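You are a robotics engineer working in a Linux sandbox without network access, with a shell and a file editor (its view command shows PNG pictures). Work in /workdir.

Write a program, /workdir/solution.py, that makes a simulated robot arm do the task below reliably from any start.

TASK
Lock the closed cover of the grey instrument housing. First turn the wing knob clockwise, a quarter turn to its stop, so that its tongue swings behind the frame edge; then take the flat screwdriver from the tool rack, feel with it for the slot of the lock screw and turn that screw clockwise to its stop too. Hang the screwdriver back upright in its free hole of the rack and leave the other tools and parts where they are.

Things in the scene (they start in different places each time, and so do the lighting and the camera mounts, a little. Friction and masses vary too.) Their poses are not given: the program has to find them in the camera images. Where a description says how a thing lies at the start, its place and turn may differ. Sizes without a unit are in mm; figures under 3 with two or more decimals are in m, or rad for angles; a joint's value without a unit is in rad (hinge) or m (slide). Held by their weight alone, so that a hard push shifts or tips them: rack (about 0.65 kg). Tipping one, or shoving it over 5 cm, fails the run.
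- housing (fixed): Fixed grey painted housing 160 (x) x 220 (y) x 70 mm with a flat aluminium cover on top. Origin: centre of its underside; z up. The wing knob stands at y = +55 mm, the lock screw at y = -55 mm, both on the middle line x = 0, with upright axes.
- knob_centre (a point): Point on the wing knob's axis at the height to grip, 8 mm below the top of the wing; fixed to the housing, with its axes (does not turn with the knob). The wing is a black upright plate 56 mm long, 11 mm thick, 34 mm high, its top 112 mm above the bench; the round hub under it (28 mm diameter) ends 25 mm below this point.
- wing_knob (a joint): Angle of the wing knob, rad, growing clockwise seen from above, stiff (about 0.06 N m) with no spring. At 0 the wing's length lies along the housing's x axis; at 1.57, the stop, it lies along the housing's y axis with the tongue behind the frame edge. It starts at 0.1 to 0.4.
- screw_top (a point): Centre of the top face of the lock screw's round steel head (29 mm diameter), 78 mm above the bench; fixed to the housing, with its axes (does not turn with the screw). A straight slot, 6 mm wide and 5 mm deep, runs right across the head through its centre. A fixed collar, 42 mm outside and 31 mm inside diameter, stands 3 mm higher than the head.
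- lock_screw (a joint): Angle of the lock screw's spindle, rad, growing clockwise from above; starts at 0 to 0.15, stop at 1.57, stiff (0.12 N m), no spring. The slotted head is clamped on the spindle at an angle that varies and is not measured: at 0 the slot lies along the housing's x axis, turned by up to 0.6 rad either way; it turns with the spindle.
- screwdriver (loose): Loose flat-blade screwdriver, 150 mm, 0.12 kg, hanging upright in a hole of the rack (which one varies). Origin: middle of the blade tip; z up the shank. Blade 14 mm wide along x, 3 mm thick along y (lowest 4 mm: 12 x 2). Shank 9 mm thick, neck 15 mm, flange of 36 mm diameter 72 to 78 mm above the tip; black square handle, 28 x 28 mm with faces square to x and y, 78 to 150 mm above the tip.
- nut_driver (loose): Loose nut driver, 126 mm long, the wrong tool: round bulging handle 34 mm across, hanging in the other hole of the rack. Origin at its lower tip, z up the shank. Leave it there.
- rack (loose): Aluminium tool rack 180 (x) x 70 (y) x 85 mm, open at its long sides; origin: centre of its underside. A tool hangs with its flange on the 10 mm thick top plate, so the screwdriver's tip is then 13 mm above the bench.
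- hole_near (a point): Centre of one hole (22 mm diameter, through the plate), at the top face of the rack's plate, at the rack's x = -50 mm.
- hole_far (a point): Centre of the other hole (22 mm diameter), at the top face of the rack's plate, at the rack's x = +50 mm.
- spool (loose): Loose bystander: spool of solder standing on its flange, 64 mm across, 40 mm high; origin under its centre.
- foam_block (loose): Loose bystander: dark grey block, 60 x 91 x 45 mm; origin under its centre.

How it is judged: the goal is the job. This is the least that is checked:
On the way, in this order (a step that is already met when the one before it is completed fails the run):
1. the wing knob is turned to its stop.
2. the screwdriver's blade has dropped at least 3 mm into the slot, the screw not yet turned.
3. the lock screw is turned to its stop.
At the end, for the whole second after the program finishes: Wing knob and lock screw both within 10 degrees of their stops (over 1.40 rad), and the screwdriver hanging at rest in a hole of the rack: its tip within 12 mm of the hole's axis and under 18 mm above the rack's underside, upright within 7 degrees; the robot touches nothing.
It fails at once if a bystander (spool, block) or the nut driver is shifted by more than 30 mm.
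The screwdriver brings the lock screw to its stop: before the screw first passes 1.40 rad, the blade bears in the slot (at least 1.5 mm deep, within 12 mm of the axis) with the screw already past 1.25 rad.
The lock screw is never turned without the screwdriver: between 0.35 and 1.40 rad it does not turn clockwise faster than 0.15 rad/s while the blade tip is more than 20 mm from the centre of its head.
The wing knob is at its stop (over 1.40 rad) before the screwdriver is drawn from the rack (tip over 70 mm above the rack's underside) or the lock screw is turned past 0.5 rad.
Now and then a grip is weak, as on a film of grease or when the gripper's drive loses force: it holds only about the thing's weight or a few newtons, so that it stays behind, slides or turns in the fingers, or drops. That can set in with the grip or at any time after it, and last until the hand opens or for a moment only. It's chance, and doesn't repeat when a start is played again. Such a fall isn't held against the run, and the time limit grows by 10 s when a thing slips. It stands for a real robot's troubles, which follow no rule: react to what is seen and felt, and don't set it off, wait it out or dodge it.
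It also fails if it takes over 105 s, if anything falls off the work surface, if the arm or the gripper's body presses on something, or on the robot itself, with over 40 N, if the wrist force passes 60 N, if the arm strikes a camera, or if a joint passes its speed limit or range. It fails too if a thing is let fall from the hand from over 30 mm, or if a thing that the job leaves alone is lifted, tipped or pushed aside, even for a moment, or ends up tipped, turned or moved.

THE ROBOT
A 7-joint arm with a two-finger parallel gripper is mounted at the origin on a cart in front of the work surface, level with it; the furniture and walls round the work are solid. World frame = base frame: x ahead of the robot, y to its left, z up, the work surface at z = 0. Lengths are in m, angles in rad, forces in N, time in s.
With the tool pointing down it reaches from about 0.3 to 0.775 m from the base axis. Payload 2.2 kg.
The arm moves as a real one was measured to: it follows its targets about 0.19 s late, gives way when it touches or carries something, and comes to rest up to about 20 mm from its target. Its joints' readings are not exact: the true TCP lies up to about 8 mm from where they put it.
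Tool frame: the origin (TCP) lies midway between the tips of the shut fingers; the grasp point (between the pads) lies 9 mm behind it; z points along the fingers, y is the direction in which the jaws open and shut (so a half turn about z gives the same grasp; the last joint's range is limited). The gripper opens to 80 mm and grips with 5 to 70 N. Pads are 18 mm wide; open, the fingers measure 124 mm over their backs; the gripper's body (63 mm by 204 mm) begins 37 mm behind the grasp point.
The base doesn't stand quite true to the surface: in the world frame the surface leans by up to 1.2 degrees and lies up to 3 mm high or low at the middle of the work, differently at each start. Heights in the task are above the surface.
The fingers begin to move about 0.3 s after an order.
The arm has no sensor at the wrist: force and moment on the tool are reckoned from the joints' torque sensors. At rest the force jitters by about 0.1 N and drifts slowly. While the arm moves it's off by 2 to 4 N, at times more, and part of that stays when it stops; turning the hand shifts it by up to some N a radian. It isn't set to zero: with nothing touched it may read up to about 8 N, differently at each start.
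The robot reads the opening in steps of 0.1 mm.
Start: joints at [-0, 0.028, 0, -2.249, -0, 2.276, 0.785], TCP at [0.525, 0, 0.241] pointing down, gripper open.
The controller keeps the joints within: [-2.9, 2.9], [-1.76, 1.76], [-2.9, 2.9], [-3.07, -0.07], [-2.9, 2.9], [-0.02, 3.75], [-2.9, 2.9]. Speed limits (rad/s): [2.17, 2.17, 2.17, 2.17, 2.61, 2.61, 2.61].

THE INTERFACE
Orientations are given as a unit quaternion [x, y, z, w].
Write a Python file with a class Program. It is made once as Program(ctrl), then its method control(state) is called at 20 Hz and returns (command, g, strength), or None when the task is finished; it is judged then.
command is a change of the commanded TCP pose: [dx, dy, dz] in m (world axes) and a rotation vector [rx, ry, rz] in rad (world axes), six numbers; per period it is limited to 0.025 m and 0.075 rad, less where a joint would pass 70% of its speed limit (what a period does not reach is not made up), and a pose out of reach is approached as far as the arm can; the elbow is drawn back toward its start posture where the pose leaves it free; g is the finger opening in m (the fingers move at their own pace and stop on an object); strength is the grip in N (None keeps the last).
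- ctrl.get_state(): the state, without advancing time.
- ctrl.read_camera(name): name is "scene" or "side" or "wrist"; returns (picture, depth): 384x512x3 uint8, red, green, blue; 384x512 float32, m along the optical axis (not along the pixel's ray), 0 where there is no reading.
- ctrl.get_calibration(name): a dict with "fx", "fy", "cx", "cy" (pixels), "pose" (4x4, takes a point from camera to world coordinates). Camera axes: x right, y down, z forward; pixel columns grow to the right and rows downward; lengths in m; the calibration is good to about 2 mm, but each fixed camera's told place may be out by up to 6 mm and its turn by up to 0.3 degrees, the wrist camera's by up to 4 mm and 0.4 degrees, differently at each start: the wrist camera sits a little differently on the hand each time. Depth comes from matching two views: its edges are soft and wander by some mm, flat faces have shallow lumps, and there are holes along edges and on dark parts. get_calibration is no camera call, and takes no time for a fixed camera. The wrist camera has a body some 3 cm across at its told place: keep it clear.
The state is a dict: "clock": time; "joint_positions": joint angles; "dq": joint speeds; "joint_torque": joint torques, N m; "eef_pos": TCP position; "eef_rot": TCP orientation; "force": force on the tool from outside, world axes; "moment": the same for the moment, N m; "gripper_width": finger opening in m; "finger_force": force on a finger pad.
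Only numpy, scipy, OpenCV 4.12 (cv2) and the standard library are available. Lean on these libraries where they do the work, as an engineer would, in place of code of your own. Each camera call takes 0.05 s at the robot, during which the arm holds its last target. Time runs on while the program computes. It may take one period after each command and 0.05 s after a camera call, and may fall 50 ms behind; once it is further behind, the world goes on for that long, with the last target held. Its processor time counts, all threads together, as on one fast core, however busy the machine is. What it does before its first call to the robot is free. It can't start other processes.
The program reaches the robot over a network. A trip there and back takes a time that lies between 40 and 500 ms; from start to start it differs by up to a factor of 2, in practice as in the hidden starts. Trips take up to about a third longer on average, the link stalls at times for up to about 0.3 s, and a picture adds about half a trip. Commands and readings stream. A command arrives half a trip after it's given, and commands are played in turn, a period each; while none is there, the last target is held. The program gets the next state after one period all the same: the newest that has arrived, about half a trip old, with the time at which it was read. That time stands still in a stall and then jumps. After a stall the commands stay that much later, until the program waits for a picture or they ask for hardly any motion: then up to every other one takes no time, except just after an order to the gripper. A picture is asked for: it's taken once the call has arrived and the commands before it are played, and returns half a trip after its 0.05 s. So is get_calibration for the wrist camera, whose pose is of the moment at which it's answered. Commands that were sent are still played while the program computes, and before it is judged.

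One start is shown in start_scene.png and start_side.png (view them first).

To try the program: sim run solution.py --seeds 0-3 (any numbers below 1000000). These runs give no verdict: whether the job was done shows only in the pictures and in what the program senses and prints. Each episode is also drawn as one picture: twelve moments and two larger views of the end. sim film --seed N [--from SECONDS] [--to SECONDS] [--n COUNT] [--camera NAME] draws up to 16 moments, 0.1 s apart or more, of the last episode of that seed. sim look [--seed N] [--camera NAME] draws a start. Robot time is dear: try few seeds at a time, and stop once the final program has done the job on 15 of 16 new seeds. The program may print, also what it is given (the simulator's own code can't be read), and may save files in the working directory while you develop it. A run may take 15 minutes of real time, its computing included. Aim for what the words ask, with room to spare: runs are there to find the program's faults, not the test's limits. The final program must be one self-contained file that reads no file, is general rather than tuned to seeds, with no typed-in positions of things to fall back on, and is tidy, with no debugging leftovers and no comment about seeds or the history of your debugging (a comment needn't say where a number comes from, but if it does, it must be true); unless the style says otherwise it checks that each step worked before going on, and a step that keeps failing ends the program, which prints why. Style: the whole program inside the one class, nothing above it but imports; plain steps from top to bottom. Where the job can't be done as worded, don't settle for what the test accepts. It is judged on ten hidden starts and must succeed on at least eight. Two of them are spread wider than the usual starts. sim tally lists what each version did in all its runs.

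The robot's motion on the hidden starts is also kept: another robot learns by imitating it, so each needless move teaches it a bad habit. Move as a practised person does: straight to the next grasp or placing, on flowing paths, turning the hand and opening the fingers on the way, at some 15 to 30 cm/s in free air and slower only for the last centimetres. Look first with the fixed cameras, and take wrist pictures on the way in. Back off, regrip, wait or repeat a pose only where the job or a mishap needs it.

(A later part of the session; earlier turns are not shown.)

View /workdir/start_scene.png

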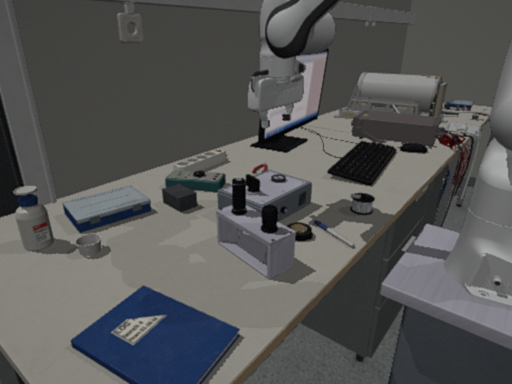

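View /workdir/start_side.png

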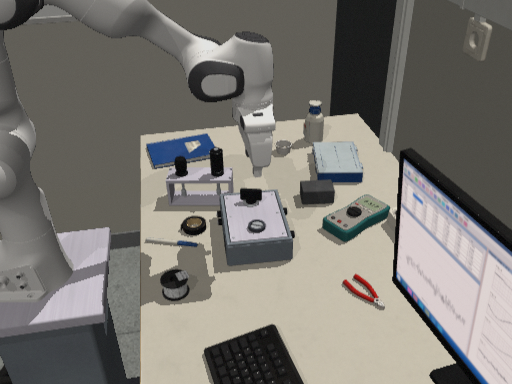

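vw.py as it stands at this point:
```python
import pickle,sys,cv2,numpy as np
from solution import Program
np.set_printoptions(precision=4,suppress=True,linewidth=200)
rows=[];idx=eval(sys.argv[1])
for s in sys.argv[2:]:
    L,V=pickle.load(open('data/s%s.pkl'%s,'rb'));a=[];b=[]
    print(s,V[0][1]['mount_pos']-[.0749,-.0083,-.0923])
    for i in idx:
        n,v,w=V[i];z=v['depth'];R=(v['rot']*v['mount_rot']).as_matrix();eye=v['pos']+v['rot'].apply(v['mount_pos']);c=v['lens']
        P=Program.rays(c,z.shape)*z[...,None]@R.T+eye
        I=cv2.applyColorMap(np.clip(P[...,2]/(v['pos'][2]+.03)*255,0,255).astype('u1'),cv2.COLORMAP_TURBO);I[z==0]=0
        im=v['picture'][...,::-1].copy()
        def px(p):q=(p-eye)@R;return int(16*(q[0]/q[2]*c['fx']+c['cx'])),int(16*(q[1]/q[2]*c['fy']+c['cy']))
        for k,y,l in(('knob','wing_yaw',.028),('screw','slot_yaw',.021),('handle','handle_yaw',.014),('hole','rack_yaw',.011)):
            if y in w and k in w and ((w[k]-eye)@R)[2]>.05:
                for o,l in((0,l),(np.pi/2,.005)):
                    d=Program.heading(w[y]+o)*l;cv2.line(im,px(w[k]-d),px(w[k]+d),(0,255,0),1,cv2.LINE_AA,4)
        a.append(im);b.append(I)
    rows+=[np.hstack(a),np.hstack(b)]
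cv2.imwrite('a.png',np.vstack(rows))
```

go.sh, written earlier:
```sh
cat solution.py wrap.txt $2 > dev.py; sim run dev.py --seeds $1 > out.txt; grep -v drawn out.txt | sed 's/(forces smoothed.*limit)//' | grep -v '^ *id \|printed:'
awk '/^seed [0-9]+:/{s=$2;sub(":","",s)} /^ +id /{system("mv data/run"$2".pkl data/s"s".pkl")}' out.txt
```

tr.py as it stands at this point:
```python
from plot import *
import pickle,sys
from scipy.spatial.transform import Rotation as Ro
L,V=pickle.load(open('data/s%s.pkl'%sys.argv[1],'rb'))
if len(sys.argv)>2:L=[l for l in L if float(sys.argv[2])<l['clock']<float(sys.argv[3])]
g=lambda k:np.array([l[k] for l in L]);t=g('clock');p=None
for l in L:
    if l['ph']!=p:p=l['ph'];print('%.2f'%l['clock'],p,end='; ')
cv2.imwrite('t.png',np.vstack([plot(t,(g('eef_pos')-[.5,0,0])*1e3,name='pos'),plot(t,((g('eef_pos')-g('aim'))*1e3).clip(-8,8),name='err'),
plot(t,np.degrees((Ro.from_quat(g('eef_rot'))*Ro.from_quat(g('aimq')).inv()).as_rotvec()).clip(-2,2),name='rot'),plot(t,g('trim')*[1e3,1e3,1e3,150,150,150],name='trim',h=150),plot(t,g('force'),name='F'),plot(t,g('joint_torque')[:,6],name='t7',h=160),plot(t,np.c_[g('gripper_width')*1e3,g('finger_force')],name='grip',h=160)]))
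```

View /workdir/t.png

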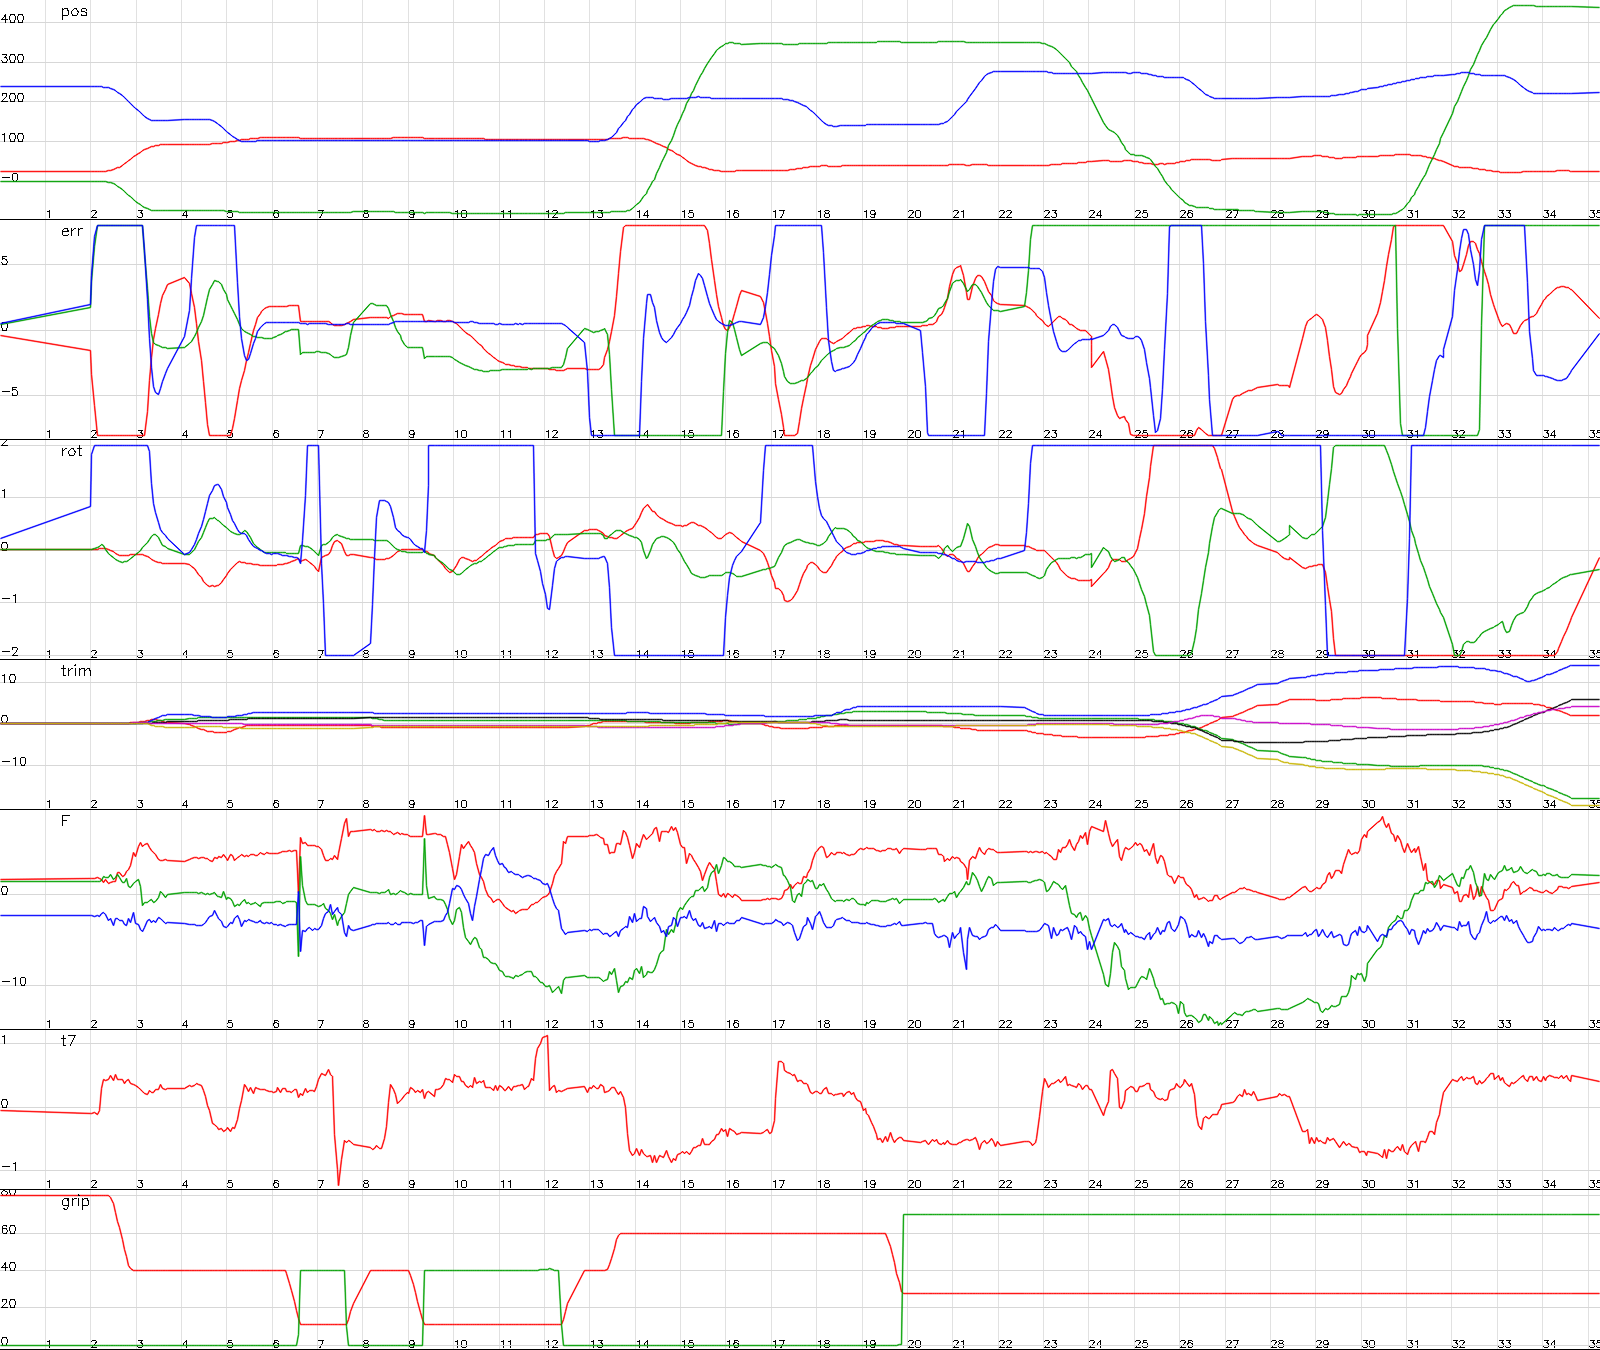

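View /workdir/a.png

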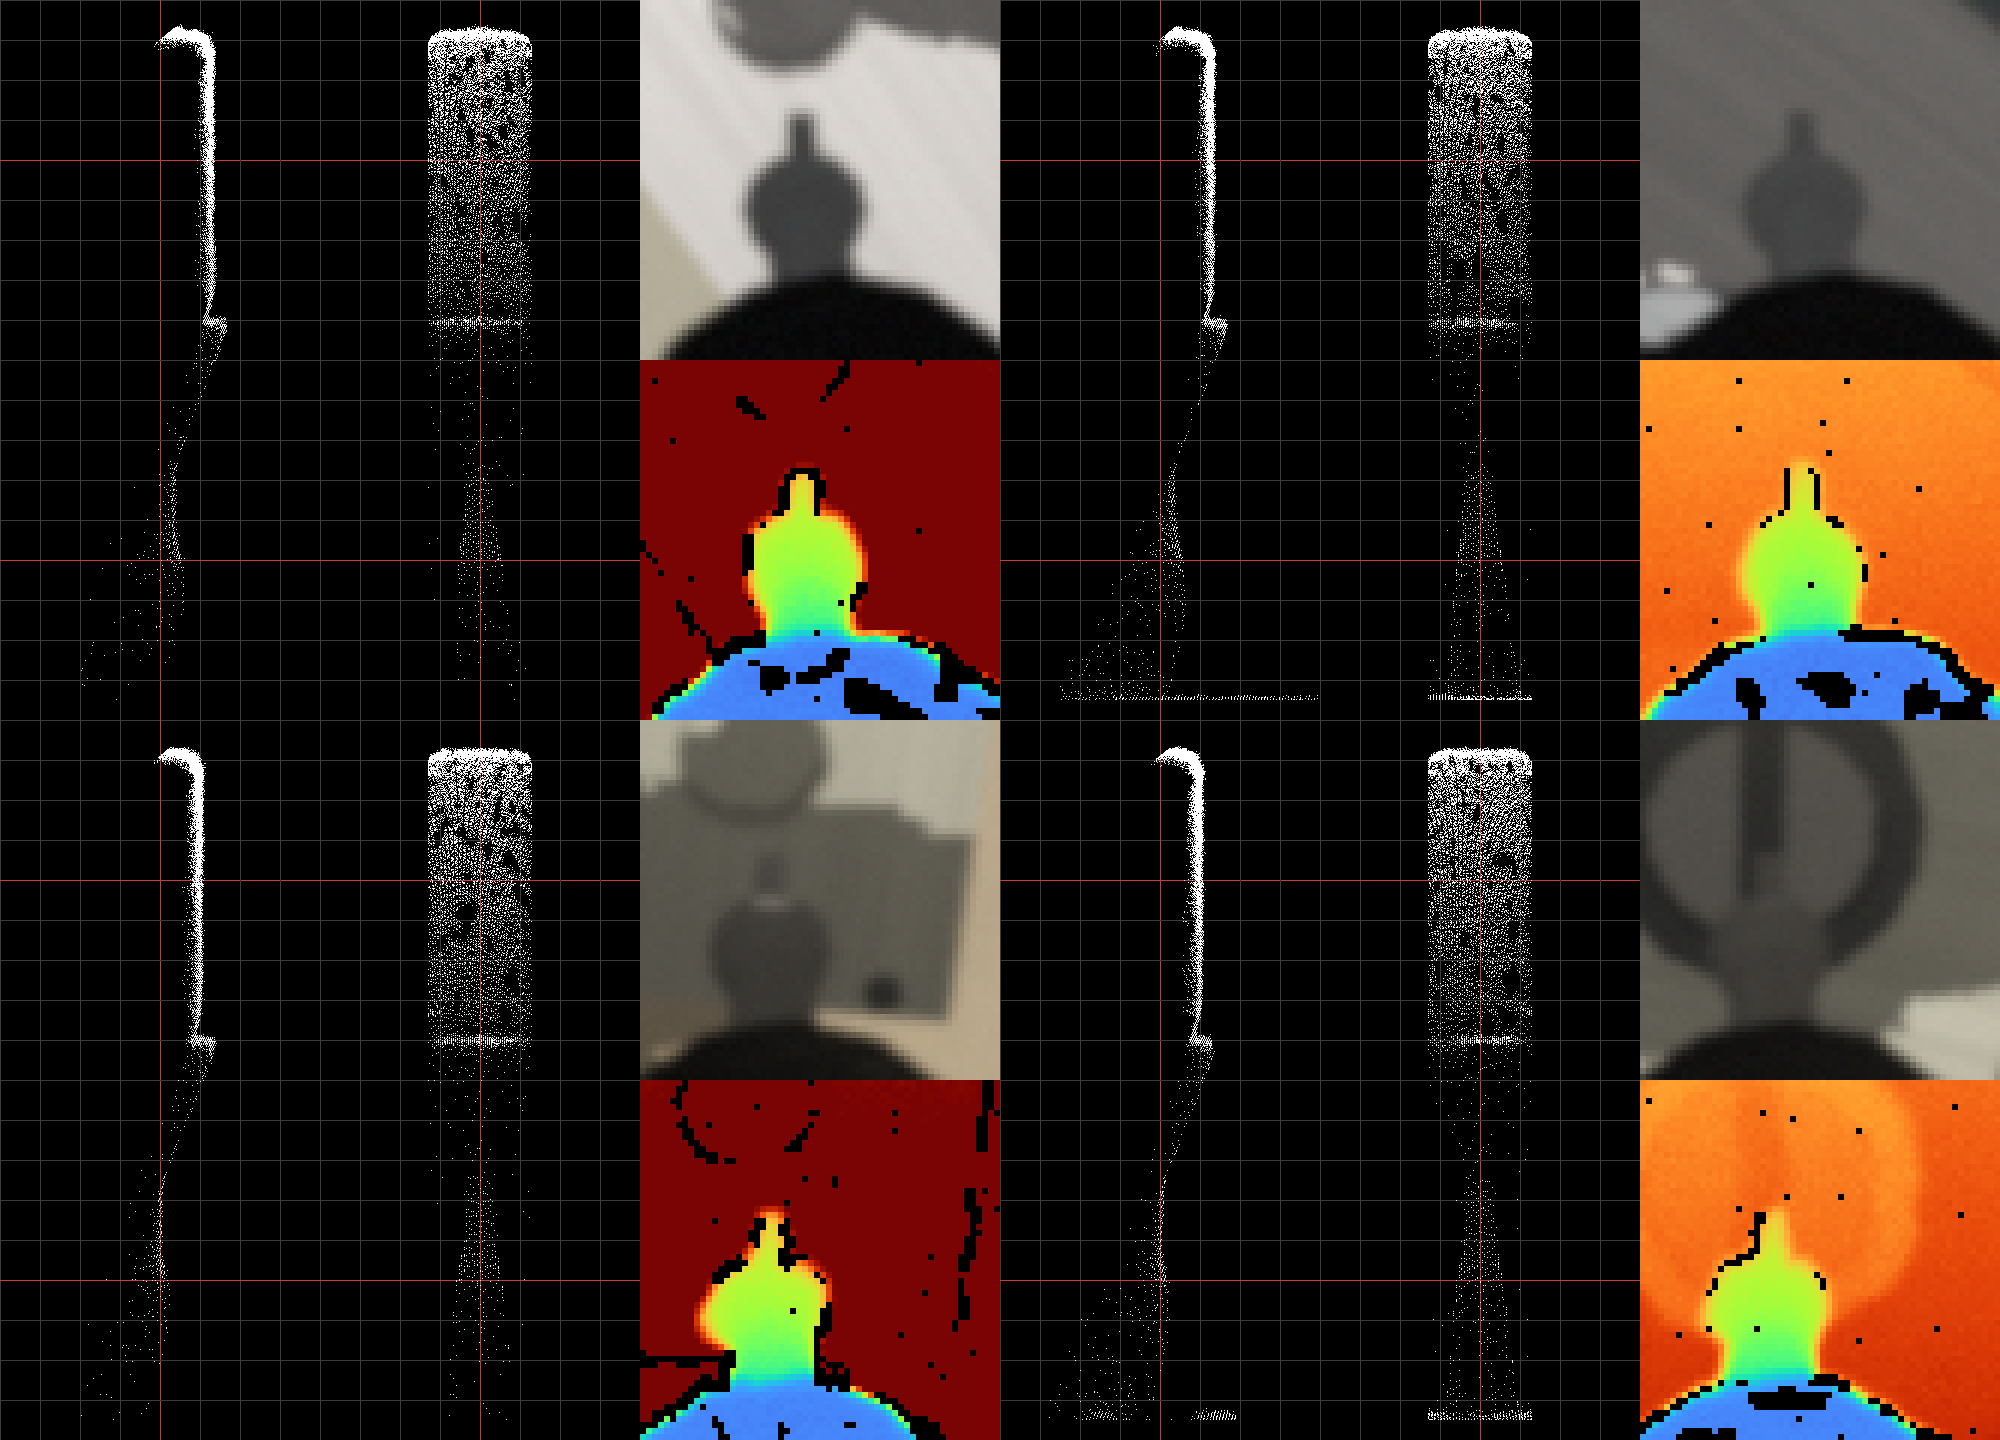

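```bash
cd /workdir; sed -i "s/r=super().control(st)/r=super().control(st) if st['clock']<s.CAP else None/; s/^    def _snap/    CAP=102\n    def _snap/; s/^_Base = Program/_Base = Program; np.set_printoptions(suppress=True)/" wrap.txt; echo "    CAP=34" > x.txt; sed -i "s/plot(t,g('joint_torque')\[:,6\],name='t7'/plot(t,np.c_[g('moment')[:,2],g('dq')[:,6].clip(-.3,.3)],name='Mz'/" tr.py; bash go.sh 0 x.txt; python3 tr.py 0; python3 vw.py 2,4,5,6 0
```

View /workdir/t.png

```text
seed 0: ran (35.52 s, 0.96 s of it while the program computed)
  peaks : {'wrist_N': 8.0, 'joint_speed': 0.42}
    3.6 screw d [14.5 -3.5  4.9] turned 0.0
    3.6 wing d [16.6 -5.   6.5] left 65.5 dist 110.0
    8.3 turn True 76.3 seat 0
    9.4 wing d [-0.4  0.5 -0.7] left 1.4 dist 110.3
    12.6 handle d [12.9  3.2 11.9] -34.3
    17.4 tool [  0.9  -0.6 119.2] 0.2
    20.5 tool [  0.7  -0.9 119. ] 0.2
    20.5 screw d [ 0.7 -1.1  2.5] turned 0.3
    The blade is not seated in the slot (depth 7.7 mm).
    24.9 tool [  0.4  -0.8 119. ] 0.0
    24.9 screw d [ 0.2 -0.1 -1.9] turned 0.5
    32.1 turn False 118.5 seat [2.8 0.9 6. ]
    32.6 tool [  0.8  -0.5 118.9] 0.2
    32.6 screw d [ 0.6 -1.6 -0.3] turned 88.8
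    34.0 tool [  0.6  -0.4 119.2] 0.1
    34.0 screw d [ 0.2 -0.5  0.1] turned 88.6
1 run
0.00 turn_knob/glide; 3.03 turn_knob/settle; 3.57 turn_knob/glide; 4.58 turn_knob/settle; 4.88 turn_knob/grip/hold; 5.73 turn_knob/turn_to_stop/turn_to_stop; 8.23 turn_knob/turn_to_stop/turn_to_stop/hold; 8.32 turn_knob/release/hold; 9.40 take_screwdriver/glide; 11.90 take_screwdriver/settle; 12.59 take_screwdriver/glide; 13.94 take_screwdriver/settle; 14.62 take_screwdriver/grip/hold; 15.47 take_screwdriver/glide; 17.36 turn_screw/carry/glide; 19.96 turn_screw/carry/settle; 20.53 turn_screw/glide; 21.23 turn_screw/settle; 22.03 turn_screw/press; 22.78 turn_screw/press/hold; 23.02 turn_screw/press/settle; 23.08 turn_screw/carry/glide; 23.77 turn_screw/carry/settle; 24.88 turn_screw/glide; 25.62 turn_screw/settle; 25.78 turn_screw/press; 26.52 turn_screw/press/hold; 26.78 turn_screw/press/settle; 26.92 turn_screw/turn_to_stop/turn_to_stop; 32.02 turn_screw/turn_to_stop/turn_to_stop/hold; 32.64 turn_screw/carry/glide; 33.54 turn_screw/carry/settle; 34.00 turn_screw/glide; 0 [ 0.0017 -0.0011  0.0005]
```

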